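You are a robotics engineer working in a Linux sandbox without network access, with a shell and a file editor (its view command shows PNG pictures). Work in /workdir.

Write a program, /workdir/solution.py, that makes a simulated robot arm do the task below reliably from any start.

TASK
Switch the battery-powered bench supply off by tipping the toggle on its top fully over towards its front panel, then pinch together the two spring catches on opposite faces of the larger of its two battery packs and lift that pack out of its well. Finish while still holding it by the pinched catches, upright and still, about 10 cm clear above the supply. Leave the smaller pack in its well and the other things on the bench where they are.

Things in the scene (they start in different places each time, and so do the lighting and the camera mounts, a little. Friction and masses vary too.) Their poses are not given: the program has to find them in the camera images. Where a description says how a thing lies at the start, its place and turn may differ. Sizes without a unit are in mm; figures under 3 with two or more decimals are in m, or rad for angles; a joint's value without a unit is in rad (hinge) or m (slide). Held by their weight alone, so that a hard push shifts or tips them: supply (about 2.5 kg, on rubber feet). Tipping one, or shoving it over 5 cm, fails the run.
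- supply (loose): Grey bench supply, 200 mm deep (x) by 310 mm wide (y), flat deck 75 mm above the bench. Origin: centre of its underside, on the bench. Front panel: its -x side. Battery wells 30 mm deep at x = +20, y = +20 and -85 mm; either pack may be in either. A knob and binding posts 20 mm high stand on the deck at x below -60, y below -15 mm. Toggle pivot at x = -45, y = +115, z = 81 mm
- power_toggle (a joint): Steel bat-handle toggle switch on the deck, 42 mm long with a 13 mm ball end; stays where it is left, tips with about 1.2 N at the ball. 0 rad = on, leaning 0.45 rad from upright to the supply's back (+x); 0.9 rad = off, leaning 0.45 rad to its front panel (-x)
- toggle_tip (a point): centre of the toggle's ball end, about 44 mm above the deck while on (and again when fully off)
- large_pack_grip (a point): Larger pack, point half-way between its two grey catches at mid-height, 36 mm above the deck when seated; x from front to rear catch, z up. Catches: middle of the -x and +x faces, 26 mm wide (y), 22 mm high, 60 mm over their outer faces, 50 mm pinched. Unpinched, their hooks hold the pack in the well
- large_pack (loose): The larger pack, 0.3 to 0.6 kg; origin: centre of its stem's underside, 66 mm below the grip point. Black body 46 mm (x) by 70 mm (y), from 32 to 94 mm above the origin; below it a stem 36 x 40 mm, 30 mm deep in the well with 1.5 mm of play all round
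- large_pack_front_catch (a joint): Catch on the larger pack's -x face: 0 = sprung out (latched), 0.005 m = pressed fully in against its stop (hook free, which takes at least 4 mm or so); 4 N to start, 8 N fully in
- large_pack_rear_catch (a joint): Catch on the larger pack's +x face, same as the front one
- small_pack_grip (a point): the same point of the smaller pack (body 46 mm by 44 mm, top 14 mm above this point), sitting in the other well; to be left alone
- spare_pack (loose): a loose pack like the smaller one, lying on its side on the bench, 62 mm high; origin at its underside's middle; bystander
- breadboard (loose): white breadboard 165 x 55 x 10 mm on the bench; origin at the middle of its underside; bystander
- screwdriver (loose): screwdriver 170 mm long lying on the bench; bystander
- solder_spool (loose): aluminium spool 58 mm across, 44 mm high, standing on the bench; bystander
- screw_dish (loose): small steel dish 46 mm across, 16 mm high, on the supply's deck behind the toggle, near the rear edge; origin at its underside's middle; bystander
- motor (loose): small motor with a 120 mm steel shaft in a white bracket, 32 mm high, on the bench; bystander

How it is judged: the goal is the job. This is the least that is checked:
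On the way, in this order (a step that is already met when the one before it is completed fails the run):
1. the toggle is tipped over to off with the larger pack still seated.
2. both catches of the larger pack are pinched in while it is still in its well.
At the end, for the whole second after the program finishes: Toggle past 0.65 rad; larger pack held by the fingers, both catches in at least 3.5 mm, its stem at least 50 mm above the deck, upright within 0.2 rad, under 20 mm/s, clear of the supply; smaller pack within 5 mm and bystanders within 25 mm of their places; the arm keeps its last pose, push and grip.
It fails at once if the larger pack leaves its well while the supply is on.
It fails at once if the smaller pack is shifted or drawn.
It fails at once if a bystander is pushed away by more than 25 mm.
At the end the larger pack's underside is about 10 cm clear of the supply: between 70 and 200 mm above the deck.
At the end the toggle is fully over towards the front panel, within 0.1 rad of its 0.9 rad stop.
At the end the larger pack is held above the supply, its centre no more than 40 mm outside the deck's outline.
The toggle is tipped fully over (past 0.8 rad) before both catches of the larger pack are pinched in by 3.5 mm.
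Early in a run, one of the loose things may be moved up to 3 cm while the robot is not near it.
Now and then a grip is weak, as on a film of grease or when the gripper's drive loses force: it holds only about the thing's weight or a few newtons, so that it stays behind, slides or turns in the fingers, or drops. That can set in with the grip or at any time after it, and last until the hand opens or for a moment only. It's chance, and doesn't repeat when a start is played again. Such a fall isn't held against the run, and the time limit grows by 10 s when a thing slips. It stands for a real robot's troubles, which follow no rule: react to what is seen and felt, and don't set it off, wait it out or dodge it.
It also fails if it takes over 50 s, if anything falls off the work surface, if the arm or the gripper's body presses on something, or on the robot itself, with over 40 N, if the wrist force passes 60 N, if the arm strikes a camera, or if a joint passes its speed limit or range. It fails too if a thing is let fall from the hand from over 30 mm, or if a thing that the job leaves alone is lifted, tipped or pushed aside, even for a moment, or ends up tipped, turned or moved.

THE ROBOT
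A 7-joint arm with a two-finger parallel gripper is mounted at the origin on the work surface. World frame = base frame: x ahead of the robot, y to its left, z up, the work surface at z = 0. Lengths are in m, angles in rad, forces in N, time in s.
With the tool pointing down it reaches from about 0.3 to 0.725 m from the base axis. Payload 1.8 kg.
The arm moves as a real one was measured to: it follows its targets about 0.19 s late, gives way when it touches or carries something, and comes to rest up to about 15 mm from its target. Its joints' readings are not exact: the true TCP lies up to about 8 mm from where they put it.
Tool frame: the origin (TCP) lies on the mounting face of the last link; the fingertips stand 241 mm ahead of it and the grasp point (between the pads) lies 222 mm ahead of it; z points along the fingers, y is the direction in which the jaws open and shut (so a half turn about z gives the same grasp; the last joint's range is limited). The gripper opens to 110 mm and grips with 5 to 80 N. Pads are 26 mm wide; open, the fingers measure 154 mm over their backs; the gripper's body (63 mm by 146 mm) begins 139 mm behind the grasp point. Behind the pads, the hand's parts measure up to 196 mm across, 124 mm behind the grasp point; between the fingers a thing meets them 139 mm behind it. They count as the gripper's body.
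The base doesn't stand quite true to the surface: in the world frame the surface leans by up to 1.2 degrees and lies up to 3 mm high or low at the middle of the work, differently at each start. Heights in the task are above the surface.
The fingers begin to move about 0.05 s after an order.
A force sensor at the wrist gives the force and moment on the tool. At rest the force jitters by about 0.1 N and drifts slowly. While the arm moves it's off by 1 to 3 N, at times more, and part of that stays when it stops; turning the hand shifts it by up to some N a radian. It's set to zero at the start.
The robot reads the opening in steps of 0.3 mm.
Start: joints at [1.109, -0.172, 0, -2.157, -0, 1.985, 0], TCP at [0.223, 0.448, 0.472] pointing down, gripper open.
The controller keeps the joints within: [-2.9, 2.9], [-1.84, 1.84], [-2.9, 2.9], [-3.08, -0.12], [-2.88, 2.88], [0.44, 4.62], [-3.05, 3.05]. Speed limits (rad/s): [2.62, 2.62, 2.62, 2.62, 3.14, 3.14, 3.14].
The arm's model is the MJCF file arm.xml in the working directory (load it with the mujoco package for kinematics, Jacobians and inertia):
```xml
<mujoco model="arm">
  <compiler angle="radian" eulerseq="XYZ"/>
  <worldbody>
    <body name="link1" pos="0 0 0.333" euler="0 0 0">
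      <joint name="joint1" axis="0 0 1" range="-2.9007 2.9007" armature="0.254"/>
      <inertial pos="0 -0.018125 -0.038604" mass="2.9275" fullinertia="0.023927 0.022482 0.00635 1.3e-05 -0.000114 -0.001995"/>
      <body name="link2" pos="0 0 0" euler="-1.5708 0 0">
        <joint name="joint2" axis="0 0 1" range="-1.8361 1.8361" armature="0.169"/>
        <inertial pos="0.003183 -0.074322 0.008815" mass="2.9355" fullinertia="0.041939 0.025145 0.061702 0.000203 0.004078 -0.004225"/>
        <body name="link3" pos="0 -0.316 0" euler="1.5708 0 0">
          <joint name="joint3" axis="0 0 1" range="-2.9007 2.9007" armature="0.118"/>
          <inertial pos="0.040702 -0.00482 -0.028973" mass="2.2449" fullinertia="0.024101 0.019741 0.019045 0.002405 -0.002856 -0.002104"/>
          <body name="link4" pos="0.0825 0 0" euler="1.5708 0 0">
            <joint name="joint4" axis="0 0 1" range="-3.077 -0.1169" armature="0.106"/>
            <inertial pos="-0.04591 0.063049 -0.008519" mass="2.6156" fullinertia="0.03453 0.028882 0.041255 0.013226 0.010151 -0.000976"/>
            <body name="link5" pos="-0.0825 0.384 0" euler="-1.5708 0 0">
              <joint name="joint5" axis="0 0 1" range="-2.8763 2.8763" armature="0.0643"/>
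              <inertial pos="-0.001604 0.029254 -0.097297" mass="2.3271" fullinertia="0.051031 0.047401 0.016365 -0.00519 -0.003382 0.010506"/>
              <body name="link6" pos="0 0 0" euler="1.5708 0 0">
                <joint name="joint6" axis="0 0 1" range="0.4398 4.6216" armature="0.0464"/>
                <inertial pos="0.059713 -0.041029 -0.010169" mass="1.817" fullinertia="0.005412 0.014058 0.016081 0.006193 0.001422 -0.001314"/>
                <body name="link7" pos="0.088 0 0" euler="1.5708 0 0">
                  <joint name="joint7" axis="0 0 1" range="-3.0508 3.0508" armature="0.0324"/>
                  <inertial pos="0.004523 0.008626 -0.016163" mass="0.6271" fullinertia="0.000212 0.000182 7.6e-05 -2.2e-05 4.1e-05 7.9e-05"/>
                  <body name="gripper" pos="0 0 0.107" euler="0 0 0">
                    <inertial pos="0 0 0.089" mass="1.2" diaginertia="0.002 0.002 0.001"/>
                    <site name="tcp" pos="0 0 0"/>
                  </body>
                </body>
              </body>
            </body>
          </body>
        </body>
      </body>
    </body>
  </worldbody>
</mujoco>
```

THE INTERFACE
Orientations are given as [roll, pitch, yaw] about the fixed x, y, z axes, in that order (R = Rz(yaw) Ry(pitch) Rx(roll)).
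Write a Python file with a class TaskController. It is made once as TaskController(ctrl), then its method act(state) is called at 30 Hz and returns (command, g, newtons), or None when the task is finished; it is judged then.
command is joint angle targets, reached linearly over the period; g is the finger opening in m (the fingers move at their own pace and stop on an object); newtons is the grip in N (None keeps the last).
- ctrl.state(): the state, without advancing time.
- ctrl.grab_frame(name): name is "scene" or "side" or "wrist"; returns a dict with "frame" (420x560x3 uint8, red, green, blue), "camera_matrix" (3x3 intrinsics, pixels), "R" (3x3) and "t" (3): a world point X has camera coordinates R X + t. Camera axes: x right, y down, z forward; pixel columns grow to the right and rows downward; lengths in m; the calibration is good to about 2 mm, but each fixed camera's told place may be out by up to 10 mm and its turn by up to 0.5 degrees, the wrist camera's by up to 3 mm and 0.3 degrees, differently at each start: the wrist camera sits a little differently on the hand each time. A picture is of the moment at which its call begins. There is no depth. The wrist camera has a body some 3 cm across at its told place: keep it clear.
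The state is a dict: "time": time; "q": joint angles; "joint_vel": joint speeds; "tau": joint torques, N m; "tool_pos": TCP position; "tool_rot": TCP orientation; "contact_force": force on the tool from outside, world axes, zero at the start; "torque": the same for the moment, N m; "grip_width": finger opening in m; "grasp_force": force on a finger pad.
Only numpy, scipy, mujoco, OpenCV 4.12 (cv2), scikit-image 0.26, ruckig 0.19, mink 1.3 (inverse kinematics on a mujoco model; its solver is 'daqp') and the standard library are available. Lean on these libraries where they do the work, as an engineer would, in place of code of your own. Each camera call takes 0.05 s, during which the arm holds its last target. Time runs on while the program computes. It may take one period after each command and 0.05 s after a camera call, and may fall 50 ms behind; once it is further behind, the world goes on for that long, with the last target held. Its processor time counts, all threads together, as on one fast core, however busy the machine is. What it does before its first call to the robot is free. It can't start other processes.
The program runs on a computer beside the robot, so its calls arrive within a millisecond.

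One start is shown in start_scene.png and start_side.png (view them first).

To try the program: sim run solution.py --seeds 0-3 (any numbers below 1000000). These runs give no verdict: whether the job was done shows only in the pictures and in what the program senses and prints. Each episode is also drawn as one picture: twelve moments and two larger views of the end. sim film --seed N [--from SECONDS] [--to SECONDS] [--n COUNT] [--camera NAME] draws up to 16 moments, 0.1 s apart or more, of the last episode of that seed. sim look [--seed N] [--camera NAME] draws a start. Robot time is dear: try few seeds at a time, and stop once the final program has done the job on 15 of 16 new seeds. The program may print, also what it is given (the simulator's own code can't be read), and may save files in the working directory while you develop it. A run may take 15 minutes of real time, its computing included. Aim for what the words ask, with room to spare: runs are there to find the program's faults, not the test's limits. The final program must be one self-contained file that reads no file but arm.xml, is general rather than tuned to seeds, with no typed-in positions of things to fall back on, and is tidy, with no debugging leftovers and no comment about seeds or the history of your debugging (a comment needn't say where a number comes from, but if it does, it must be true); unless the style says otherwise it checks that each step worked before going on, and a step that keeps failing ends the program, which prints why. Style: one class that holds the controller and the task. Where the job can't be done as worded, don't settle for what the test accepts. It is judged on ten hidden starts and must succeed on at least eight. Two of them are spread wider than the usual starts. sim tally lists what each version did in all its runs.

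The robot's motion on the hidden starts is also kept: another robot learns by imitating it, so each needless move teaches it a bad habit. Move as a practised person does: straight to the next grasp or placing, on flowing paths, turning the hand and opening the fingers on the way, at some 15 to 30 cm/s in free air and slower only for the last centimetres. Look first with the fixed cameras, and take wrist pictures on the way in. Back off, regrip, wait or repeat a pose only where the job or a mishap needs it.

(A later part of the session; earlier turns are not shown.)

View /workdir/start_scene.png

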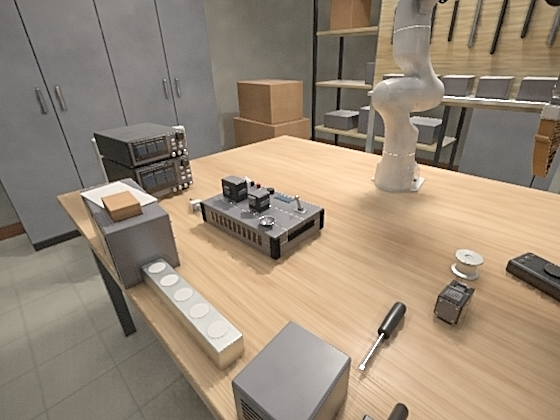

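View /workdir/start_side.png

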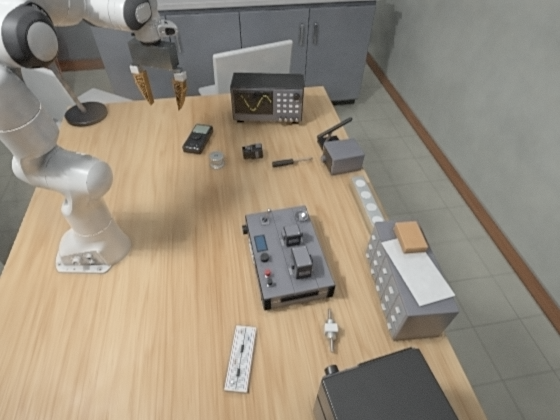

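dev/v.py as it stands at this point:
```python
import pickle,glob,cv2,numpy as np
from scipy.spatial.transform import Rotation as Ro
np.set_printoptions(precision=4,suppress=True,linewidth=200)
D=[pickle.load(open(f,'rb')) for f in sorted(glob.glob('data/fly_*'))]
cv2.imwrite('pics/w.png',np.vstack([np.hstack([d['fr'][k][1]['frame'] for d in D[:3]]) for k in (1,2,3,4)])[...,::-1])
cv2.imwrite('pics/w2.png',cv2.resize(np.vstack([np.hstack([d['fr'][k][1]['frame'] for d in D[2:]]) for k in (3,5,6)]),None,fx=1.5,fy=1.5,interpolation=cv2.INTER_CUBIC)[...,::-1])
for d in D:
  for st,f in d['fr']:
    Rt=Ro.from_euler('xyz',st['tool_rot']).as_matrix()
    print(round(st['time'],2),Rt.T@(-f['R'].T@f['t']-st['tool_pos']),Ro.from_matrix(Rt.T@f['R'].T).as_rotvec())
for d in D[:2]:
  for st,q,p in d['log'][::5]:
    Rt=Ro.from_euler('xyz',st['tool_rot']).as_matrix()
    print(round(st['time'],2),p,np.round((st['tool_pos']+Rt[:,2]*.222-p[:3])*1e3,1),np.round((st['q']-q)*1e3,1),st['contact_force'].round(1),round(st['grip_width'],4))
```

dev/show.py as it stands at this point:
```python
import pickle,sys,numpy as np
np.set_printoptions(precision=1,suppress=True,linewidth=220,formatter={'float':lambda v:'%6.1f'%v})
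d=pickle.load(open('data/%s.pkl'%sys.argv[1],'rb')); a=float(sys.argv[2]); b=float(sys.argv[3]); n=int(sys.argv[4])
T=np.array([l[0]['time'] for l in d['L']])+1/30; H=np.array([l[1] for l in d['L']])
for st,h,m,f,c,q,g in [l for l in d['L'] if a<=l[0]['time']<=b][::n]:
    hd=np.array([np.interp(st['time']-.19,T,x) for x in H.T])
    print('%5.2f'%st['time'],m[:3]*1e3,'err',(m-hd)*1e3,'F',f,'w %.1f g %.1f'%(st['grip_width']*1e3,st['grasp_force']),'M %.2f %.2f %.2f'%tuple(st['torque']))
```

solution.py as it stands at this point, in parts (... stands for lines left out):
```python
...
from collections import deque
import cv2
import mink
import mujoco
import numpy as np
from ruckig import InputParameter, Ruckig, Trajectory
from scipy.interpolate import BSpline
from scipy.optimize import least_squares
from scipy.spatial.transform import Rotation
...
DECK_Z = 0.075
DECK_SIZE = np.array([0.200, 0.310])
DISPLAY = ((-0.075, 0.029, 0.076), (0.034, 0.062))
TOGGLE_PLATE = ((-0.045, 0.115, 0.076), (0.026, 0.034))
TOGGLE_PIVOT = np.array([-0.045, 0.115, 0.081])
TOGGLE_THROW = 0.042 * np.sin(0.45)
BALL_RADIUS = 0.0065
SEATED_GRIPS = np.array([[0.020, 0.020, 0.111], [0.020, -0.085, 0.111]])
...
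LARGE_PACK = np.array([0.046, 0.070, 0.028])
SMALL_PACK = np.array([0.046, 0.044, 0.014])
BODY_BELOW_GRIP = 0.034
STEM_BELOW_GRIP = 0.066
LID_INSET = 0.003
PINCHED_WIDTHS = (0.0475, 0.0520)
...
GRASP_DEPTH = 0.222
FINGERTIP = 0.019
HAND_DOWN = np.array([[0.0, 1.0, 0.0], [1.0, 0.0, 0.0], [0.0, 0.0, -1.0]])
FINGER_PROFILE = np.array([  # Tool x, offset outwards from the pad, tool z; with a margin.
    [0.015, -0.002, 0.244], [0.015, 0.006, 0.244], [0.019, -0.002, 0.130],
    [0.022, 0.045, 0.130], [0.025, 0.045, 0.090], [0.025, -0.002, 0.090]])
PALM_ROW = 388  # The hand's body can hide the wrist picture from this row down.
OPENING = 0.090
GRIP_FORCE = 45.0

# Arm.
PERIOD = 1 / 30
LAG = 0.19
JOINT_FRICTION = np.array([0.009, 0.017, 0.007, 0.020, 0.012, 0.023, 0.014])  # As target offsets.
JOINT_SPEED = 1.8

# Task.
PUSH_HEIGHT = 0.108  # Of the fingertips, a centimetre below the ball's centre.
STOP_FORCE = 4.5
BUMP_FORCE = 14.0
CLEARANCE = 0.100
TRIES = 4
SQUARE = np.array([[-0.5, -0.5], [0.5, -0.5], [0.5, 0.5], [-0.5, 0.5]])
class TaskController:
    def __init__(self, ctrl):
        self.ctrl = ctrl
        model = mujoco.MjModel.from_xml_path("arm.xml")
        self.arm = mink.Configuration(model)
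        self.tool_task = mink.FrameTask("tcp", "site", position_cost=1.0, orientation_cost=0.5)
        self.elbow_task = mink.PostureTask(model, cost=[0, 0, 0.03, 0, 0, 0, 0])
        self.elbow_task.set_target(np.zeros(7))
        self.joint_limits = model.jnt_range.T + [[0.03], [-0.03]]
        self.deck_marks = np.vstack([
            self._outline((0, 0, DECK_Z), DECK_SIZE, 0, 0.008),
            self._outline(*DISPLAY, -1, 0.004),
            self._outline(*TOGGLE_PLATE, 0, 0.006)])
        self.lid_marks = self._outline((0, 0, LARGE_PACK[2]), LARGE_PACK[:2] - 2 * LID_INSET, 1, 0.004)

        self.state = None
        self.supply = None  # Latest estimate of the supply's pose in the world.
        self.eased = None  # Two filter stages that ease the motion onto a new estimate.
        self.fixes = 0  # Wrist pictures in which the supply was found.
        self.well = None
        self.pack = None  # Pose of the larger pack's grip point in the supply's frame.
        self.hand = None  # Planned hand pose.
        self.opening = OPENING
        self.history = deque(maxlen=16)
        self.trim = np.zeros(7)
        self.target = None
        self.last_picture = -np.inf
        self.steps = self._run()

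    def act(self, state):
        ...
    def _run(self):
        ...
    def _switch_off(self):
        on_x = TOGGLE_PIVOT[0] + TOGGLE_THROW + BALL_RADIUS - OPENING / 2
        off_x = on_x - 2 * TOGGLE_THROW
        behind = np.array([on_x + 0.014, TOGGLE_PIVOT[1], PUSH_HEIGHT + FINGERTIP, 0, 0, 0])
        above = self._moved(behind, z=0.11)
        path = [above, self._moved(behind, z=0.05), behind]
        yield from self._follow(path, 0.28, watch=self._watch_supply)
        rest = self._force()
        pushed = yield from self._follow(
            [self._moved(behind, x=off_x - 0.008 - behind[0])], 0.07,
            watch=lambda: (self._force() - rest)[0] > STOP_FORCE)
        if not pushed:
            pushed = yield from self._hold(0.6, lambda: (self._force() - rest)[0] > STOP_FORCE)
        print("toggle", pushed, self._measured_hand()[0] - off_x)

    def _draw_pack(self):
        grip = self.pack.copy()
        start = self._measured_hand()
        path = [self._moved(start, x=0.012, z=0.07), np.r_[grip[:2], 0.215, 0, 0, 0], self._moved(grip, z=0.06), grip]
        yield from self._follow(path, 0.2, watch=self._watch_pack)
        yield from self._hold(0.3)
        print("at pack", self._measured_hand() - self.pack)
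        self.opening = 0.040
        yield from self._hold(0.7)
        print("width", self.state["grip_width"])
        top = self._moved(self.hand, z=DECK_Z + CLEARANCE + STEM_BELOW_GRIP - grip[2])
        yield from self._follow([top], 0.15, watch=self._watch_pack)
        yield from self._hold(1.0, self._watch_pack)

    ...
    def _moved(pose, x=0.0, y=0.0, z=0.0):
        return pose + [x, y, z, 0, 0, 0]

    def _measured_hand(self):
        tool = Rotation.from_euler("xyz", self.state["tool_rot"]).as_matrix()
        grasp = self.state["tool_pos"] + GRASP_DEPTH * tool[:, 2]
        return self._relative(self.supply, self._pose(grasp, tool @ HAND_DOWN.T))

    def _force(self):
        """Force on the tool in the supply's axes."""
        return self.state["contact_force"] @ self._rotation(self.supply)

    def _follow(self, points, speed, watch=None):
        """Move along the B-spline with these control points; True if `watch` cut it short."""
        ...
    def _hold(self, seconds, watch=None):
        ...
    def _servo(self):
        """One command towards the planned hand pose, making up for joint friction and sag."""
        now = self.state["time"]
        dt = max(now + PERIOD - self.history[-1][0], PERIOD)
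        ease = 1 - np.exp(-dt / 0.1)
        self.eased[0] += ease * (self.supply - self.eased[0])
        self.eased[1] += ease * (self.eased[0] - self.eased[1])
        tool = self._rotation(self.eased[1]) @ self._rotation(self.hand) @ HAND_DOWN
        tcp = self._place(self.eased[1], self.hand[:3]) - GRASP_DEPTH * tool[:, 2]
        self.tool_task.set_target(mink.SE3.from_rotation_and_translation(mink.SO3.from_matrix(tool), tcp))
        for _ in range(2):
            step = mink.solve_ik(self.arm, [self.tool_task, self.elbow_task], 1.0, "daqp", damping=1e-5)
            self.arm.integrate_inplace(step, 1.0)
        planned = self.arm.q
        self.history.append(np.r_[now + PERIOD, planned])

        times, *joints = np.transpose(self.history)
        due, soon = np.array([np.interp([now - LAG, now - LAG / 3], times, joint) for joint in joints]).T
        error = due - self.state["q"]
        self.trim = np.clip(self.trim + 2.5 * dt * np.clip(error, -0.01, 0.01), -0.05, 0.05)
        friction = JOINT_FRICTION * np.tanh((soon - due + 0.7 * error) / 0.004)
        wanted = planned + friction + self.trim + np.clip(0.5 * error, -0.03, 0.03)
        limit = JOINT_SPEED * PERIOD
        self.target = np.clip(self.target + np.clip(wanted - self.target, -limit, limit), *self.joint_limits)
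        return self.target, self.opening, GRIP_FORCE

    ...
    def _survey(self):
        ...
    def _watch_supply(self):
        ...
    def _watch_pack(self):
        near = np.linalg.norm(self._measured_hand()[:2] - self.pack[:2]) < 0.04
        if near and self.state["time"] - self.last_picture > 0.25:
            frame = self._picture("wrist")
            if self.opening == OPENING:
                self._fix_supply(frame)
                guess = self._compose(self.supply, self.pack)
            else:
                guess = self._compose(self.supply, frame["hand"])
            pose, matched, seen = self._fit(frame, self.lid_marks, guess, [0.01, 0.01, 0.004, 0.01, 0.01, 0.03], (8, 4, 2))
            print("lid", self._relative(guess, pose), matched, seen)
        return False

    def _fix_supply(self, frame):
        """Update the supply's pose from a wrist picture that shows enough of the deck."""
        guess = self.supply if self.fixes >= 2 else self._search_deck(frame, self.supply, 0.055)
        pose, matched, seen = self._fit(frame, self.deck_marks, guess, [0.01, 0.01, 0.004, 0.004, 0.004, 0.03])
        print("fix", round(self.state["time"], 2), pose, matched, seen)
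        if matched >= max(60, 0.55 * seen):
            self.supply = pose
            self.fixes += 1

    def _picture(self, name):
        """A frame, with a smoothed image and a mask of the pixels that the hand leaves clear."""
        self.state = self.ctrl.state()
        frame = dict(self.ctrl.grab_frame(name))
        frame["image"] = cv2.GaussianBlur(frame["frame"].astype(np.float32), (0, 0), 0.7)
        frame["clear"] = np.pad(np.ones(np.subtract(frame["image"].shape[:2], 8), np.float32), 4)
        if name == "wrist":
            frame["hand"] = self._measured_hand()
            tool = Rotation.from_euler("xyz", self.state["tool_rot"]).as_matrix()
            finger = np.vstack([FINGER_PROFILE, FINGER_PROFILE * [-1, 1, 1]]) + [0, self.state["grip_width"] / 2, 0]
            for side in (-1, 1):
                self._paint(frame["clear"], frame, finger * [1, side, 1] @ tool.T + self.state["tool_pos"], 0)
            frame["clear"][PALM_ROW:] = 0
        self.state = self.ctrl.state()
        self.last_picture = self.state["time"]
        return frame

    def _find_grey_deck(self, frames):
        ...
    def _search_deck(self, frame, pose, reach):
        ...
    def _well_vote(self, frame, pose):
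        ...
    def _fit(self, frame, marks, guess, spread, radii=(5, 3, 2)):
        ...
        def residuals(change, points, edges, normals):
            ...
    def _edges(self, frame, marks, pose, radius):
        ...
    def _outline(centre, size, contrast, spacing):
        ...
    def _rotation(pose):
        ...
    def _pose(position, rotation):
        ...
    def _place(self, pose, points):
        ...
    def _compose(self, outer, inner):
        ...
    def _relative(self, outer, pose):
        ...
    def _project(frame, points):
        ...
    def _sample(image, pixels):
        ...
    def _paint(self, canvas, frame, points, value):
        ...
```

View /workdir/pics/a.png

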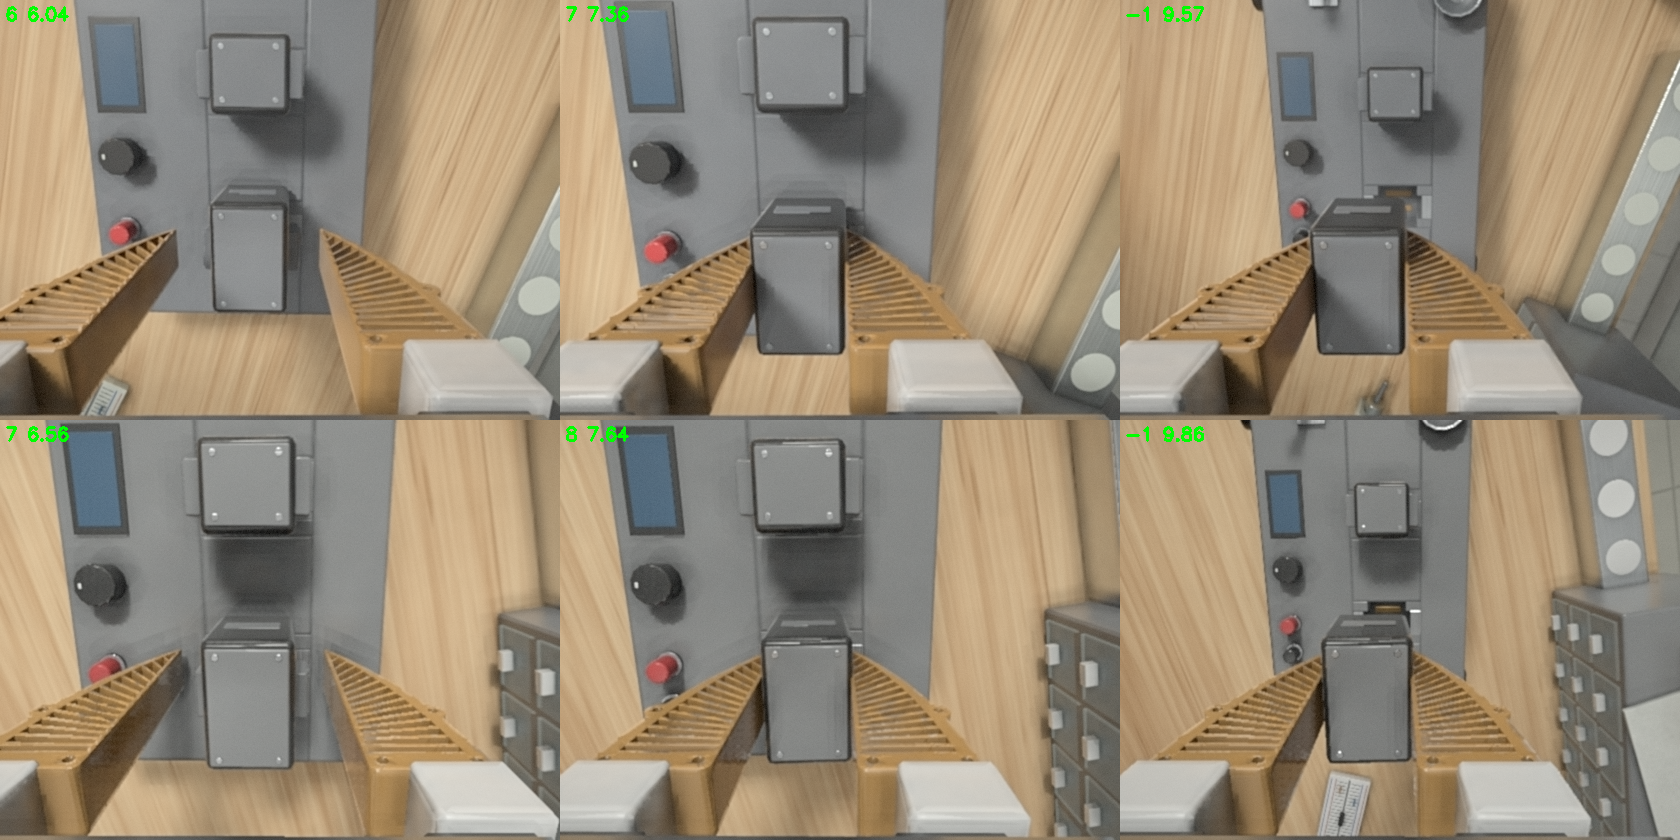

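```bash
cd /workdir; cat > dev/plant.py <<'E'
import pickle,glob,numpy as np,mujoco
from mujoco import rollout
from scipy.optimize import least_squares
from scipy.signal import lfilter
np.set_printoptions(precision=4,suppress=True,linewidth=200)
DT=.004
def model(p):
    x=open('arm.xml').read().replace('</mujoco>','<option gravity="0 0 0" timestep="%g" integrator="implicitfast"/><actuator>'%DT+''.join('<position joint="joint%d" kp="1"/>'%i for i in range(1,8))+'</actuator></mujoco>')
    m=mujoco.MjModel.from_xml_string(x); setp(m,p); return m
def setp(m,p):
    kp=np.exp(p[:7]); m.actuator_gainprm[:,0]=kp; m.actuator_biasprm[:,1]=-kp; m.dof_damping[:]=kp*np.abs(p[7:14]); m.dof_frictionloss[:]=kp*np.abs(p[14:21])
    m.dof_solimp[:,:2]=.99,.999; m.dof_solref[:,0]=.008
if __name__=='__main__':
    logs=[]
    for f in sorted(glob.glob('data/fly_*')):
        L=pickle.load(open(f,'rb'))['log']; logs.append([(l[0]['time'],l[0]['q'],l[1]) for l in L])
    for f,tm in (('run_18338326294',3.3),('run_18341860901',3.7)):
        L=pickle.load(open('data/%s.pkl'%f,'rb'))['L']; logs.append([(l[0]['time'],l[0]['q'],l[4]) for l in L if l[0]['time']<tm])
    def prep(L):
        t=np.array([l[0] for l in L]); q=np.array([l[1] for l in L]); c=np.array([l[2] for l in L])
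        t2=np.r_[t[1:],9e9]; te=np.minimum(t+1/30,t2-1e-5); ts=te-1/30+2e-3
        tt=np.c_[ts,te].ravel(); tt=np.maximum.accumulate(tt); cc=np.stack([np.vstack([q[0],c[:-1]]),c],1).reshape(-1,7)
        return t,q,tt,cc
    logs=[prep(L) for L in logs]
    p0=np.r_[np.log([200,200,200,200,60,60,20]),[.15]*7,[.009,.017,.007,.02,.012,.023,.014],.02,.02,np.zeros(7)]
    m=model(p0); d=mujoco.MjData(m)
    def res(p):
        setp(m,p); o=[]
        for t,q,tt,cc in logs:
            T=np.arange(0,t[-1]+DT,DT); u=np.array([np.interp(T-p[21],tt,c) for c in cc.T]).T
            a=np.exp(-DT/max(abs(p[22]),1e-3)); u=lfilter([1-a],[1,-a],u-q[0],axis=0)+q[0]+p[23:30]
            s,_=rollout.rollout(m,d,np.r_[0,q[0],np.zeros(7)],u[None])
            o.append((np.array([np.interp(t,T+DT,x) for x in s[0,:,1:8].T]).T-q).ravel())
        return np.concatenate(o)*1e3
    r=least_squares(res,p0,x_scale=np.r_[[.3]*7,[.02]*7,[.003]*7,.01,.01,[.003]*7],diff_step=None,max_nfev=30,jac=lambda p:np.array([(res(p+e)-r0)/e.sum() for r0 in [res(p)] for e in np.diag(np.r_[[.01]*7,[.001]*7,[.0002]*7,.001,.001,[.0002]*7])]).T)
    p=r.x; print(np.exp(p[:7]),p[7:14],p[14:21],p[21:23],p[23:],r.fun.reshape(-1,7).std(0),sep='\n'); np.save('data/plant.npy',p)
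E
time python dev/plant.py
```

```text
[ 598.8543  130.7329  504.7076 2453.1093  439.4213  649.3754   55.049 ]
[0.0738 0.1367 0.0674 0.1305 0.108  0.0839 0.0781]
[0.0105 0.0158 0.0093 0.0191 0.0125 0.0248 0.019 ]
[0.0852 0.0223]
[ 0.006   0.0063 -0.0113 -0.0076 -0.003   0.0073 -0.0003]
[7.1788 7.2958 2.8192 7.0334 1.8092 4.4393 4.0181]

real	0m12.754s
user	0m15.029s
sys	0m0.138s
```

```bash
cd /workdir; cat > dev/e.py <<'E'
import pickle,glob,numpy as np
np.set_printoptions(precision=1,suppress=True,linewidth=220,formatter={'float':lambda v:'%6.1f'%v})
L=pickle.load(open(sorted(glob.glob('data/fly_*'))[0],'rb'))['log']
for l in L[72:112:2]+L[112:160:3]: print('%.3f'%l[0]['time'],(l[1]-L[72][0]['q'])[[0,1,3,5]]*1e3,(l[0]['q']-L[72][0]['q'])[[0,1,3,5]]*1e3,l[0]['tau'][[0,1,3,5]])
L=pickle.load(open('data/run_18338326294.pkl','rb'))['L']
for l in L[-28:]: print('%.3f'%l[0]['time'],(l[4]-l[5])[[0,1,3,5]]*1e3,(l[0]['q']-l[5])[[0,1,3,5]]*1e3,l[0]['tau'][[0,1,3,5]])
E
python dev/e.py
python - <<'E'
s=open('/workdir/dev/plant.py').read()
s=s.replace(",.02,.02,np.zeros(7)]",",.05,.03,np.zeros(7)]").replace("[.15]*7","[.1]*7").replace("np.log([200,200,200,200,60,60,20])","np.log([600,600,600,600,250,150,50])")
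s=s.replace("o.append((np.array([np.interp(t,T+DT,x) for x in s[0,:,1:8].T]).T-q).ravel())","e=np.array([np.interp(t,T+DT,x) for x in s[0,:,1:8].T]).T-q; o.append((e-e[20:].mean(0))[20:].ravel())")
s=s.replace("m=model(p0); d=","np.random.seed(0); m=model(p0); d=").replace("[.01]*7,[.001]*7,[.0002]*7,.001,.001,[.0002]*7","[.03]*7,[.002]*7,[.0005]*7,.002,.002,[.0005]*7")
open('/workdir/dev/plant.py','w').write(s)
E
python dev/plant.py
```

```text
2.650 [  -9.1   13.0   16.9    8.5] [   0.0    0.0    0.0    0.0] [  -0.2  -24.0   26.6    3.4]
2.767 [  -9.2   13.1   16.6    8.9] [  -0.0   -0.0    0.2   -0.0] [  -0.2  -24.0   26.6    3.5]
2.833 [  -9.5   13.9   14.7   11.6] [   0.0   -0.0    0.2   -0.0] [  -0.2  -24.0   26.6    3.4]
2.900 [ -10.7   16.2    9.5   18.8] [   0.0    0.0    0.2    0.0] [  -0.1  -23.9   26.5    3.5]
2.967 [ -13.1   20.8   -0.1   32.5] [  -0.0    0.0    0.2   -0.0] [  -0.2  -23.6   26.1    3.6]
3.033 [ -17.1   28.0  -13.8   52.4] [   0.0    0.6    0.2    0.5] [  -0.3  -23.0   25.2    3.6]
3.100 [ -22.6   37.4  -29.7   76.6] [   0.0    3.0   -0.0    3.5] [  -0.5  -22.4   24.1    3.5]
3.167 [ -29.3   48.3  -46.1  102.7] [  -0.1    7.4   -2.9   12.2] [  -0.9  -22.1   23.4    3.4]
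3.233 [ -36.6   60.0  -61.5  128.5] [  -0.7   14.0  -10.6   27.4] [  -1.1  -22.2   23.4    3.4]
3.300 [ -44.0   71.2  -74.7  151.6] [  -2.3   23.1  -22.5   48.2] [  -1.1  -22.9   23.7    3.4]
3.367 [ -50.5   80.5  -84.7  169.8] [  -5.2   34.6  -37.2   72.6] [  -1.1  -23.8   24.2    3.5]
3.433 [ -55.3   86.6  -90.8  181.3] [  -9.9   47.8  -52.7   98.0] [  -1.0  -25.0   24.8    3.5]
3.500 [ -58.0   89.5  -93.7  186.8] [ -16.0   61.5  -66.8  121.8] [  -0.9  -26.3   25.3    3.6]
3.567 [ -59.1   90.5  -94.6  188.5] [ -22.2   74.3  -78.1  141.6] [  -0.9  -27.4   25.7    3.6]
3.633 [ -59.3   90.5  -94.6  188.6] [ -27.5   84.7  -85.8  155.8] [  -0.8  -28.1   25.7    3.6]
3.700 [ -59.3   90.5  -94.6  188.6] [ -31.2   91.7  -89.8  164.1] [  -0.9  -28.3   25.5    3.6]
3.767 [ -59.3   90.5  -94.6  188.6] [ -33.4   95.2  -91.1  167.8] [  -0.9  -27.9   25.1    3.6]
3.833 [ -59.3   90.5  -94.6  188.6] [ -34.6   95.8  -91.1  168.9] [  -1.0  -27.6   24.8    3.5]
3.900 [ -59.3   90.5  -94.6  188.6] [ -35.3   95.8  -91.1  169.9] [  -0.9  -27.5   24.8    3.5]
3.967 [ -59.3   90.5  -94.6  188.6] [ -35.7   95.8  -91.1  170.4] [  -0.9  -27.6   24.8    3.5]
4.033 [ -59.3   90.5  -94.6  188.6] [ -35.9   95.8  -91.1  170.6] [  -0.9  -27.6   24.8    3.5]
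4.133 [ -59.3   90.5  -94.6  188.6] [ -36.1   95.8  -91.1  170.7] [  -0.9  -27.6   24.8    3.6]
4.283 [ -60.0   90.9  -92.8  187.2] [ -36.1   95.8  -91.1  170.7] [  -0.9  -27.6   24.8    3.5]
4.383 [ -65.3   94.0  -80.6  177.9] [ -36.1   95.8  -91.1  170.7] [  -1.0  -27.7   25.0    3.5]
4.483 [ -81.0  104.6  -55.1  162.1] [ -37.2   95.8  -91.0  170.7] [  -1.7  -28.1   26.0    3.5]
4.583 [-106.3  119.6  -24.5  145.2] [ -43.0   95.8  -87.9  170.7] [  -2.7  -27.9   26.8    3.1]
4.683 [-136.2  135.5    7.0  128.1] [ -58.5   96.1  -77.7  170.7] [  -3.1  -27.0   26.6    2.5]
4.783 [-169.0  154.2   41.4  110.3] [ -84.8   99.4  -59.8  169.5] [  -2.8  -26.6   26.2    2.0]
4.883 [-203.4  176.4   79.8   91.6] [-116.7  108.2  -34.5  159.7] [  -1.8  -26.8   26.2    2.1]
4.983 [-232.7  196.3  115.9   73.2] [-152.3  122.0   -4.0  144.6] [  -0.5  -27.2   26.3    2.2]
5.083 [-247.9  205.7  136.6   60.9] [-188.5  139.8   30.1  127.6] [   0.7  -27.9   26.3    2.1]
5.183 [-251.4  207.4  140.9   58.2] [-216.5  158.8   64.0  110.6] [   1.5  -28.8   25.9    2.1]
5.283 [-251.5  207.4  140.9   58.2] [-231.4  174.2   90.1   97.7] [   1.2  -29.4   25.6    2.1]
5.383 [-251.5  207.4  140.9   58.2] [-234.7  184.1  104.3   91.0] [   0.2  -30.0   25.9    2.1]
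5.483 [-251.5  207.4  140.9   58.2] [-234.7  189.6  109.8   88.5] [  -0.4  -30.4   26.4    2.1]
5.583 [-251.5  207.4  140.9   58.2] [-234.7  192.5  111.3   87.9] [  -0.6  -30.7   26.6    2.2]
8.708 [  -3.2  -16.7   23.9  -35.5] [  -1.6    3.3  -16.5   18.3] [   0.6  -47.1   28.6    2.4]
8.742 [  -3.8  -12.1   22.2  -35.0] [  -1.3    1.6  -10.0   12.5] [   0.6  -46.2   28.0    2.4]
8.775 [  -4.1   -6.0   18.0  -33.2] [  -1.0   -0.2   -4.8    7.6] [   0.3  -45.6   27.8    2.3]
8.808 [  -4.2    0.4    6.9  -25.9] [  -1.0   -2.0   -0.8    3.2] [   0.2  -44.6   27.3    2.3]
8.842 [  -4.1    5.1   -5.3   -9.8] [  -1.0   -3.5    2.0   -0.7] [   0.1  -43.5   26.8    2.2]
8.875 [  -4.0    7.7  -11.3    4.8] [  -1.0   -4.4    3.5   -3.9] [   0.0  -42.3   26.1    2.1]
8.908 [  -4.0    8.4  -12.3   12.0] [  -1.0   -4.5    3.6   -6.3] [  -0.0  -40.7   24.9    2.1]
8.992 [  -3.8    0.8   12.1   15.8] [  -1.0   -1.6   -3.0   -7.6] [   0.1  -41.7   26.1    3.4]
9.025 [  -3.7   -7.8   21.7   16.4] [  -1.0    0.9   -6.8   -7.6] [   0.1  -43.3   27.2    3.8]
9.058 [  -3.6  -17.3   26.7   17.0] [  -1.0    4.0  -10.4   -7.5] [   0.1  -44.6   28.0    4.1]
9.092 [  -3.5  -23.8   29.3   16.2] [  -1.0    7.2  -12.8   -6.7] [   0.1  -50.2   32.5    5.2]
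9.125 [  -3.4  -27.7   30.4    9.8] [  -1.0   10.2  -13.1   -3.9] [   0.1  -52.2   33.6    5.1]
9.158 [  -3.4  -29.6   30.8  -13.9] [  -1.0   11.6  -12.6    1.8] [   0.1  -53.2   34.1    4.8]
9.192 [  -3.3  -30.3   30.1  -30.5] [  -1.0   11.4  -10.4    7.6] [   0.1  -52.9   33.3    4.5]
9.225 [  -3.2  -30.6   24.0  -35.2] [  -1.0   10.7   -5.5   11.3] [   0.1  -51.9   31.8    4.0]
9.308 [  -3.0  -25.6  -18.6  -37.0] [  -1.0    5.5    9.1   11.0] [   0.1  -46.8   27.6    1.8]
9.342 [  -2.9  -17.2  -22.4  -34.2] [  -1.0    2.0   12.9    7.8] [   0.2  -45.6   27.2    2.0]
9.375 [  -2.8   -4.2  -24.6  -24.4] [  -1.0   -1.8   15.1    3.4] [   0.2  -45.1   27.4    2.3]
9.408 [  -2.7    5.1  -25.4   -1.7] [  -1.0   -5.2   15.2   -2.0] [   0.2  -38.8   21.7    1.0]
9.442 [  -2.7    9.6  -25.2   16.4] [  -1.0   -7.8   13.3   -9.3] [   0.2  -38.4   22.2    1.7]
9.475 [  -2.6   11.4  -22.6   22.1] [  -1.0   -8.7    9.1  -15.9] [   0.2  -38.0   22.8    2.2]
9.508 [  -2.5   11.6   -8.5   24.2] [  -1.0   -8.3    2.3  -18.3] [   0.2  -38.9   24.7    3.0]
9.542 [  -2.4   10.0   19.0   24.9] [  -1.0   -6.5   -5.9  -17.9] [   0.3  -41.0   26.6    4.2]
9.625 [  -2.2  -18.6   33.5   20.9] [  -1.0    3.4  -21.7   -9.3] [   0.3  -49.1   32.4    5.1]
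9.658 [  -2.1  -28.4   35.1    7.2] [  -1.0    8.7  -23.1   -2.8] [   0.3  -50.8   33.1    5.0]
9.692 [  -2.1  -32.8   35.5  -24.2] [  -1.0   13.3  -22.3    5.1] [   0.3  -50.1   32.1    4.3]
9.725 [  -2.0  -35.1   35.2  -35.1] [  -1.0   16.0  -20.1   13.0] [   0.3  -56.7   36.3    5.0]
9.758 [  -1.9  -36.3   34.0  -39.3] [  -1.0   16.7  -16.2   18.9] [   0.4  -55.8   34.8    4.2]
[ 435.6637  120.3686  590.3512 2440.2574  320.0403  946.232    24.0899]
[0.0731 0.1462 0.0741 0.1344 0.1153 0.0814 0.0825]
[0.012  0.014  0.0086 0.0183 0.0121 0.0272 0.0175]
[0.072  0.0321]
[-0.0273 -0.0014 -0.0112 -0.051   0.0032  0.0095 -0.0007]
[6.9889 7.4448 2.7338 6.7431 1.3711 4.3613 4.0356]
```

```bash
cd /workdir; cat > dev/reg.py <<'E'
import pickle,glob,numpy as np,mujoco
from scipy.signal import lfilter
np.set_printoptions(precision=3,suppress=True,linewidth=200)
m=mujoco.MjModel.from_xml_path('arm.xml'); d=mujoco.MjData(m)
logs=[]
for f in sorted(glob.glob('data/fly_*')):
    L=pickle.load(open(f,'rb'))['log']; logs.append([(l[0],l[1]) for l in L])
for f,tm in (('run_18338326294',6.1),('run_18341860901',6.9)):
    L=pickle.load(open('data/%s.pkl'%f,'rb'))['L']; logs.append([(l[0],l[4]) for l in L if l[0]['time']<tm])
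P=[]
for L in logs:
    g=lambda k:np.array([l[0][k] for l in L]); t,q,v,tau=g('time'),g('q'),g('joint_vel'),g('tau'); c=np.array([l[1] for l in L])
    t2=np.r_[t[1:],9e9]; te=np.minimum(t+1/30,t2-1e-5); tt=np.maximum.accumulate(np.c_[te-1/30+2e-3,te].ravel()); cc=np.stack([np.vstack([q[0],c[:-1]]),c],1).reshape(-1,7)
    J=[];I=[];G=[]; a=np.gradient(v,t,axis=0)
    for k in range(len(t)):
        d.qpos=q[k]; d.qvel=v[k]; mujoco.mj_forward(m,d); j=np.zeros((6,7)); mujoco.mj_jacSite(m,d,j[:3],j[3:],0); J.append(j); r=np.zeros(7); mujoco.mj_mulM(m,d,r,a[k]); I.append(r); G.append(d.qfrc_bias.copy())
    P.append((t,q,v,tau,tt,cc,np.array(J),np.array(I),np.array(G)))
for name in ('tau','dyn'):
  for dl,tf in ((0,.001),(.02,.001),(.04,.001),(.06,.001),(.08,.001),(.1,.001),(0,.03),(.02,.03),(.04,.03),(0,.06),(.02,.06),(.04,.06)):
    A=[];B=[]
    for n,(t,q,v,tau,tt,cc,J,I,G) in enumerate(P):
        T=np.arange(0,t[-1]+.01,.002); u=np.array([np.interp(T-dl,tt,c) for c in cc.T]).T; a=np.exp(-.002/tf); u=lfilter([1-a],[1,-a],u-q[0],axis=0)+q[0]
        e=np.array([np.interp(t,T,c) for c in u.T]).T-q
        for k in range(len(t)):
            Jt,Jr=J[k][:3],J[k][3:]; b=np.zeros((7,7*len(P))); b[:,7*n:7*n+7]=np.eye(7)
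            a=np.c_[np.diag(e[k]),Jt.T@Jt@e[k],Jr.T@Jr@e[k],-np.diag(v[k]),-Jt.T@Jt@v[k],-Jr.T@Jr@v[k],-np.diag(np.sign(v[k])),b]
            ok=abs(v[k])>.02
            A.append(a[ok]); B.append((tau[k]-G[k])[ok])
    A=np.vstack(A);B=np.concatenate(B); x=np.linalg.lstsq(A,B,rcond=None)[0]; print(dl,tf,(A@x-B).std().round(3),x[:9],x[9:18],x[18:25])
  break
t,q,v,tau,tt,cc,J,I,G=[np.concatenate([p[i] for p in P]) for i in range(9)]
for j in range(7):
    k=abs(v[:,j])>.02; A=np.c_[np.sign(v[k,j]),v[k,j],I[k,j],np.ones(k.sum())]; b=(tau-G)[k,j]; x=np.linalg.lstsq(A,b,rcond=None)[0]; print(j,x,(A@x-b).std())
E
python dev/reg.py
```

```text
0 0.001 0.443 [ 30.193  16.658  34.947  -0.993  12.593  12.006   0.734 216.175   9.364] [ 6.159  4.8    6.723  0.78   0.91   1.531  0.915 26.092 -0.018] [-0.072 -0.593 -0.236 -0.694 -0.211 -0.365 -0.286]
0.02 0.001 0.361 [ 34.484  19.16   45.468   3.657  18.033  14.818   2.527 262.72   12.035] [ 6.469  5.227  7.662  1.768  1.616  1.761  1.016 29.065  0.729] [-0.03  -0.466 -0.09  -0.542 -0.132 -0.264 -0.209]
0.04 0.001 0.281 [ 39.225  22.574  57.143  11.145  24.886  18.058   5.36  315.688  14.313] [ 6.772  5.776  8.474  3.198  2.47   1.983  1.157 31.842  1.442] [ 0.017 -0.31   0.068 -0.333 -0.053 -0.161 -0.118]
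0.06 0.001 0.192 [ 44.079  28.031  67.955  24.147  33.795  22.171   9.292 393.412  17.414] [ 6.882  6.583  8.563  5.363  3.311  2.178  1.253 34.937  2.306] [ 0.071 -0.071  0.249 -0.002  0.051 -0.035  0.003]
0.08 0.001 0.293 [ 48.335  35.139  73.109  30.384  36.864  23.563   9.427 466.015  19.024] [ 6.77   7.523  7.708  6.127  3.156  2.031  0.828 35.62   2.856] [ 0.125  0.161  0.373  0.158  0.065 -0.015  0.05 ]
0.1 0.001 0.494 [ 51.862  48.269  89.219  23.454  29.686  22.182   4.156 503.819  15.205] [ 6.454  8.845  7.518  4.874  2.096  1.637 -0.077 31.215  2.743] [ 0.164  0.419  0.518  0.05  -0.13  -0.153 -0.039]
0 0.03 0.343 [ 35.505  19.857  48.581   5.436  20.311  15.355   3.246 282.203  13.605] [ 6.408  5.353  7.741  2.105  1.779  1.729  1.083 29.733  0.976] [-0.018 -0.425 -0.036 -0.495 -0.084 -0.233 -0.18 ]
0.02 0.03 0.262 [ 40.598  23.81   61.258  14.198  28.273  18.596   6.782 343.852  16.182] [ 6.682  5.988  8.428  3.711  2.673  1.899  1.26  32.401  1.706] [ 0.039 -0.25   0.146 -0.261  0.01  -0.13  -0.075]
0.04 0.03 0.215 [ 45.905  29.755  72.937  24.864  36.537  21.637  10.677 420.535  18.35 ] [ 6.81   6.89   8.512  5.416  3.356  1.951  1.326 34.581  2.328] [ 0.113 -0.026  0.334  0.007  0.098 -0.051  0.031]
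0 0.06 0.29 [ 39.808  24.487  61.153  13.1    29.326  17.309   6.759 354.871  16.902] [ 6.159  6.086  7.73   3.404  2.44   1.572  1.245 30.23   1.517] [ 0.034 -0.261  0.168 -0.299  0.042 -0.163 -0.079]
0.02 0.06 0.246 [ 45.203  31.141  74.072  21.807  37.967  19.815  10.833 430.046  18.118] [ 6.233  7.058  7.789  4.719  3.132  1.567  1.285 31.273  1.975] [ 0.113 -0.049  0.365 -0.071  0.118 -0.114  0.017]
0.04 0.06 0.287 [ 50.202  41.157  83.807  25.785  42.03   21.453  12.16  513.184  17.169] [ 6.     8.311  7.042  5.092  3.125  1.456  0.921 30.683  2.177] [ 0.203  0.201  0.527  0.076  0.105 -0.135  0.051]
0 [ 0.914  0.329  1.007 -0.221] 0.27731583466192355
1 [ 0.998  0.062  0.899 -0.935] 0.5848220514124481
2 [ 0.803 -0.382  1.004 -0.03 ] 0.29029036784211637
3 [0.868 0.177 0.941 0.736] 0.5389431895462667
4 [ 0.735  0.053  0.981 -0.074] 0.034254909248406254
5 [0.652 0.339 1.094 0.065] 0.2947698538666266
6 [ 0.31   0.022  1.323 -0.002] 0.020511267354469842
```

```bash
cd /workdir; python - <<'E'
s=open('solution.py').read()
a=s.index("LAG = 0.19"); b=s.index("JOINT_SPEED")
s=s[:a]+'''LAG = 0.17  # The hand is steered to be this far behind its plan.
# The drive, fitted to logged motion: a delay, springs and dampers at the joints and the tool, dry friction.
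DRIVE_DELAY = 0.065
JOINT_STIFFNESS = np.diag([45.0, 30.0, 70.0, 27.0, 35.0, 22.0, 9.5])
JOINT_DAMPING = np.diag([6.9, 6.8, 8.5, 5.6, 3.3, 2.2, 1.2])
TOOL_STIFFNESS = np.diag([410.0] * 3 + [18.0] * 3)
TOOL_DAMPING = np.diag([35.0] * 3 + [2.4] * 3)
JOINT_FRICTION = np.array([0.9, 1.0, 0.8, 0.9, 0.7, 0.65, 0.3])
'''+s[b:]
a=s.index("        planned = self.arm.q"); b=s.index("        limit = JOINT_SPEED")
s=s[:a]+'''        self.history.append(np.r_[now + PERIOD, self.arm.q])

        times, *joints = np.transpose(self.history)
        acts_at, gap = now + PERIOD + DRIVE_DELAY - LAG, 0.1
        due, before, planned, after = np.transpose(
            [np.interp([now - LAG, acts_at - gap, acts_at, acts_at + gap], times, joint) for joint in joints])
        velocity, acceleration = (after - before) / (2 * gap), (after - 2 * planned + before) / gap ** 2
        jacobian = self.arm.get_frame_jacobian("tcp", "site")
        stiffness = JOINT_STIFFNESS + jacobian.T @ TOOL_STIFFNESS @ jacobian
        damping = JOINT_DAMPING + jacobian.T @ TOOL_DAMPING @ jacobian
        error = np.clip(due - self.state["q"], -0.015, 0.015)
        self.trim = np.clip(self.trim + KI * dt * error, -0.05, 0.05)
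        self.drag = np.clip(self.drag * np.exp(-dt / TD) + velocity * dt / DD, -1, 1)
        torque = self.arm.get_inertia_matrix() @ acceleration + damping @ velocity + FF * JOINT_FRICTION * self.drag
        wanted = planned + np.linalg.solve(stiffness, torque) + self.trim + KP * error
'''+s[b:]
s=s.replace("        self.trim = np.zeros(7)\n","        self.trim = np.zeros(7)\n        self.drag = np.zeros(7)\n")
s=s.replace("JOINT_SPEED = 1.8","JOINT_SPEED = 1.8\nKI, KP, FF, DD, TD = 2.0, 0.3, 0.9, 0.001, 1.0")
open('solution.py','w').write(s)
E
cat > dev/offl.py <<'E'
import sys; sys.path.insert(0,'.')
import numpy as np, mujoco, solution as S
from scipy.spatial.transform import Rotation as Ro
np.set_printoptions(precision=1,suppress=True,linewidth=220)
class Plant:
    def __init__(s,rng):
        s.m=mujoco.MjModel.from_xml_path('arm.xml'); s.m.opt.gravity[:]=0; s.m.opt.timestep=1/600
        s.m.dof_frictionloss[:]=S.JOINT_FRICTION*rng.uniform(.75,1.25,7); s.m.dof_solimp[:,:2]=.99,.999; s.m.dof_solref[:,0]=.005
        s.d=mujoco.MjData(s.m); s.d.qpos=[1.109,-.172,0,-2.157,0,1.985,0]; mujoco.mj_forward(s.m,s.d)
        s.buf=[s.d.qpos.copy()]*39; s.bias=np.array([-.2,-.8,0,.7,0,.1,0])*rng.uniform(.3,1.2); s.k=rng.uniform(.9,1.1); s.w=0
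    def adv(s,c,n):
        c0=s.buf[-1]; J=np.zeros((6,7))
        for i in range(n):
            s.buf.append(c0+(c-c0)*(i+1)/n); u=s.buf.pop(0); mujoco.mj_jacSite(s.m,s.d,J[:3],J[3:],0)
            s.d.qfrc_applied=s.k*(S.JOINT_STIFFNESS+J.T@S.TOOL_STIFFNESS@J)@(u-s.d.qpos)-(S.JOINT_DAMPING+J.T@S.TOOL_DAMPING@J)@s.d.qvel-s.bias-J[2]*s.w+s.d.qfrc_bias
            mujoco.mj_step(s.m,s.d)
    def state(s): return dict(time=s.d.time,q=s.d.qpos.copy(),tool_pos=s.d.site_xpos[0].copy(),tool_rot=Ro.from_matrix(s.d.site_xmat[0].reshape(3,3)).as_euler('xyz'),contact_force=np.zeros(3))
def trial(seed):
    rng=np.random.default_rng(seed); P=Plant(rng); c=S.TaskController(P); c.state=P.state()
    c.supply=np.array([rng.uniform(.52,.67),rng.uniform(-.1,.1),0,0,0,rng.uniform(-.3,.3)]); c.eased=np.array([c.supply]*2)
    c.arm.update(c.state['q']); c.target=c.state['q']; c.history.append(np.r_[0,c.target]); c.hand=c._measured_hand(); H=[np.r_[0,c.hand]]; E=[]; ph=[0]
    def pic():
        if P.d.time-c.last_picture>.25 and np.linalg.norm(c.hand[:2])<.2: P.adv(P.buf[-1],30); c.state=P.state(); c.last_picture=P.d.time
    def g():
        b=np.array([-.051,.115,.127,0,0,0]); gr=np.r_[S.SEATED_GRIPS[seed%2],0,0,0]
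        yield from c._follow([c._moved(b,z=.11),c._moved(b,z=.05),b],.28,watch=pic); ph[0]=1
        yield from c._follow([c._moved(b,x=-.055)],.07); ph[0]=2
        yield from c._follow([c._moved(c.hand,x=.012,z=.07),np.r_[gr[:2],.215,0,0,0],c._moved(gr,z=.06),gr],.2,watch=pic); ph[0]=3
        yield from c._hold(.2); ph[0]=4
        yield from c._hold(.5); ph[0]=5; P.w=4.5
        yield from c._follow([c._moved(gr,z=.13)],.15,watch=pic); ph[0]=6
        yield from c._hold(.6)
    for cmd in g():
        H.append(np.r_[P.d.time+1/30,c.hand]); P.adv(cmd[0],20); c.state=P.state(); h=np.array(H)
        E.append(np.r_[ph[0],1e3*np.linalg.norm(c._measured_hand()[:3]-[np.interp(P.d.time-S.LAG,h[:,0],h[:,i]) for i in (1,2,3)])])
    E=np.array(E); return [E[E[:,0]==p,1].max() for p in range(7)]
if __name__=='__main__':
  for prm in [(0,0,1,.001,9),(2,0,1,.001,9),(2,.3,.9,.001,1),(2,.6,.9,.001,1),(3,.6,.9,.001,1),(3,.6,.9,.001,.3),(3,.6,.9,.003,9),(3,.6,.7,.001,9),(3,1,.9,.001,1),(1.5,1,.9,.001,1),(4,1,.9,.001,.2)]:
    S.KI,S.KP,S.FF,S.DD,S.TD=prm; r=np.array([trial(i) for i in range(6)]); print(prm,r.mean(0),r.max(0))
E
python dev/offl.py
```

```text
(0, 0, 1, 0.001, 9) [ 4.3  2.8  3.9  2.4  2.3 12.9 10.7] [ 7.4  4.2  6.4  4.   3.9 15.5 11.9]
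(2, 0, 1, 0.001, 9) [4.2 3.7 3.2 2.7 2.6 8.1 1.5] [5.8 6.4 5.2 5.  5.  9.1 3. ]
(2, 0.3, 0.9, 0.001, 1) [4.  3.  3.1 2.3 2.1 7.  1. ] [5.5 5.6 5.  4.7 4.6 7.8 1.8]
(2, 0.6, 0.9, 0.001, 1) [3.7 2.6 3.2 2.  1.6 6.4 1. ] [4.9 4.9 4.9 4.2 3.7 7.  1.6]
(3, 0.6, 0.9, 0.001, 1) [3.8 3.1 3.4 2.5 1.9 5.3 1.5] [5.2 4.9 5.4 5.1 4.1 6.5 2.3]
(3, 0.6, 0.9, 0.001, 0.3) [3.8 3.  3.3 2.5 1.9 5.6 1.5] [5.2 4.9 5.5 5.5 4.5 6.6 2.2]
(3, 0.6, 0.9, 0.003, 9) [3.9 3.6 3.6 2.6 2.  6.6 2.5] [5.2 5.  5.8 4.8 3.9 7.7 3.2]
(3, 0.6, 0.7, 0.001, 9) [3.9 2.8 4.  2.9 2.2 5.5 1.6] [5.5 5.2 6.2 5.6 4.5 6.5 2.5]
(3, 1, 0.9, 0.001, 1) [3.7 2.6 4.  2.  1.4 5.3 1.6] [4.5 3.9 5.  3.8 2.3 6.5 2.6]
(1.5, 1, 0.9, 0.001, 1) [3.5 2.2 3.6 1.6 1.2 6.  1.1] [3.8 3.7 4.6 2.5 2.1 6.7 1.6]
(4, 1, 0.9, 0.001, 0.2) [4.  2.9 4.6 3.  1.6 4.7 1.9] [4.9 3.8 5.8 5.4 2.3 5.7 3.1]
```

```bash
cd /workdir; python - <<'E'
s=open('solution.py').read()
s=s.replace("\nKI, KP, FF, DD, TD = 2.0, 0.3, 0.9, 0.001, 1.0","").replace("KI * dt","2.0 * dt").replace("KP * error","0.7 * error").replace("self.drag * np.exp(-dt / TD) + velocity * dt / DD","self.drag + velocity * dt / 0.001").replace("FF * JOINT","0.85 * JOINT")
s=s.replace("GRIP_FORCE = 45.0","GRIP_FORCE = 35.0\nFINGER_GIVE = 0.000105  # The opening reads this much less per newton of grip.")
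s=s.replace("""            finger = np.vstack([FINGER_PROFILE, FINGER_PROFILE * [-1, 1, 1]]) + [0, self.state["grip_width"] / 2, 0]""","""            finger = np.vstack([FINGER_PROFILE, FINGER_PROFILE * [-1, 1, 1]]) + [0, self._gap() / 2, 0]""")
s=s.replace("""    def _force(self):""",'''    def _gap(self):
        """Distance between the pads."""
        return self.state["grip_width"] + FINGER_GIVE * self.state["grasp_force"]

    def _force(self):''')
s=s.replace("""        yield from self._hold(0.3)
""","""        yield from self._hold(0.1)
""").replace("self.opening = 0.040\n        yield from self._hold(0.7)","self.opening = 0.035\n        yield from self._hold(0.45)")
s=s.replace("off_x - 0.008","off_x - 0.005").replace("""        print("fix", round""","""        0 and print("fix", round""").replace("""            print("lid",""","""            0 and print("lid",""")
open('solution.py','w').write(s)
E
cat solution.py dev/wrap.py > dbg.py; sim run dbg.py --seeds 3-10
```

```text
seed 3: ran (11.54 s, 0.07 s of it while the program computed)
  peaks (forces smoothed over 0.04 s; joint_speed as a share of its limit): {'wrist_N': 7.55, 'joint_speed': 0.28}
  printed:
    survey [ 0.6156 -0.0592 -0.0029 -0.0021 -0.0036  0.0445] 2 -0.59136844
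    toggle False -0.0018836988175028463
    at pack [-0.0015 -0.0021 -0.0006  0.0006  0.0016 -0.0025]
    width 0.045402000000000005
    run_18575661713 end 10.24
seed 4: ran (10.44 s, 0.07 s of it while the program computed)
  peaks (forces smoothed over 0.04 s; joint_speed as a share of its limit): {'wrist_N': 7.66, 'joint_speed': 0.28}
  printed:
    survey [ 0.5413  0.0402  0.0007 -0.0007  0.0035 -0.022 ] 2 0.9390331
    toggle True 0.00020839504877322168
    at pack [-0.0014 -0.0028 -0.0023  0.0002  0.0024  0.0017]
    width 0.045402000000000005
    run_18576133624 end 9.14
seed 5: ran (10.74 s, 0.07 s of it while the program computed)
  peaks (forces smoothed over 0.04 s; joint_speed as a share of its limit): {'wrist_N': 6.24, 'joint_speed': 0.26}
  printed:
    survey [ 0.523   0.0041 -0.0002  0.0054  0.0008 -0.1233] 2 0.77323353
    toggle True -0.000972703443001724
    at pack [-0.0011 -0.0035 -0.0016 -0.0041  0.0004 -0.    ]
    width 0.045402000000000005
    run_18575601066 end 9.44
seed 6: ran (11.07 s, 0.07 s of it while the program computed)
  peaks (forces smoothed over 0.04 s; joint_speed as a share of its limit): {'wrist_N': 7.46, 'joint_speed': 0.25}
  printed:
    survey [ 0.6619  0.0566  0.0006  0.0012  0.0018 -0.069 ] 2 0.8929419
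    toggle False -0.001111430106672029
    at pack [-0.0017 -0.0031 -0.0029  0.0025  0.0027  0.003 ]
    width 0.045402000000000005
    run_18577239087 end 9.77
seed 7: ran (11.13 s, 0.07 s of it while the program computed)
  peaks (forces smoothed over 0.04 s; joint_speed as a share of its limit): {'wrist_N': 5.97, 'joint_speed': 0.28}
  printed:
    survey [ 0.6043 -0.0426  0.      0.0088  0.002   0.0319] 2 0.6850918
    toggle False -0.0008966530028472752
    at pack [-0.0015 -0.0019 -0.0011  0.0025  0.0044  0.0051]
    width 0.045402000000000005
    run_18591077637 end 9.83
seed 8: ran (10.03 s, 0.07 s of it while the program computed)
  peaks (forces smoothed over 0.04 s; joint_speed as a share of its limit): {'wrist_N': 7.71, 'joint_speed': 0.33}
  printed:
    survey [ 0.5577  0.1311 -0.002  -0.0001  0.0008  0.1631] 2 0.8193073
    toggle True 0.002260439764627642
    at pack [-0.0005 -0.0019 -0.0027 -0.0013  0.0033  0.003 ]
    width 0.045402000000000005
    run_18594451024 end 8.73
seed 9: ran (11.34 s, 0.07 s of it while the program computed)
  peaks (forces smoothed over 0.04 s; joint_speed as a share of its limit): {'wrist_N': 6.28, 'joint_speed': 0.31}
  printed:
    survey [ 0.6501 -0.0701 -0.0023  0.0004  0.0028  0.1682] 2 0.5763861
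    toggle False 0.0003888962119601991
    at pack [-0.0017 -0.0013 -0.0029  0.003   0.0025  0.0053]
    width 0.045402000000000005
    run_18594473142 end 10.04
seed 10: ran (10.94 s, 0.07 s of it while the program computed)
  peaks (forces smoothed over 0.04 s; joint_speed as a share of its limit): {'wrist_N': 7.03, 'joint_speed': 0.24}
  printed:
    survey [ 0.5577 -0.1204 -0.0005  0.0047  0.001  -0.2103] 2 -0.5923852
    toggle True 0.0030211350405840026
    at pack [-0.0009 -0.0011 -0.0022  0.0055  0.0006  0.0073]
    width 0.045402000000000005
    run_18593145060 end 9.64
seed 3 drawn, picture: /workdir/pics/film_26_3.png
seed 4 drawn, picture: /workdir/pics/film_26_4.png
seed 5 drawn, picture: /workdir/pics/film_26_5.png
seed 6 drawn, picture: /workdir/pics/film_26_6.png
seed 7 drawn, picture: /workdir/pics/film_26_7.png
seed 8 drawn, picture: /workdir/pics/film_26_8.png
seed 9 drawn, picture: /workdir/pics/film_26_9.png
seed 10 drawn, picture: /workdir/pics/film_26_10.png
8 run
```

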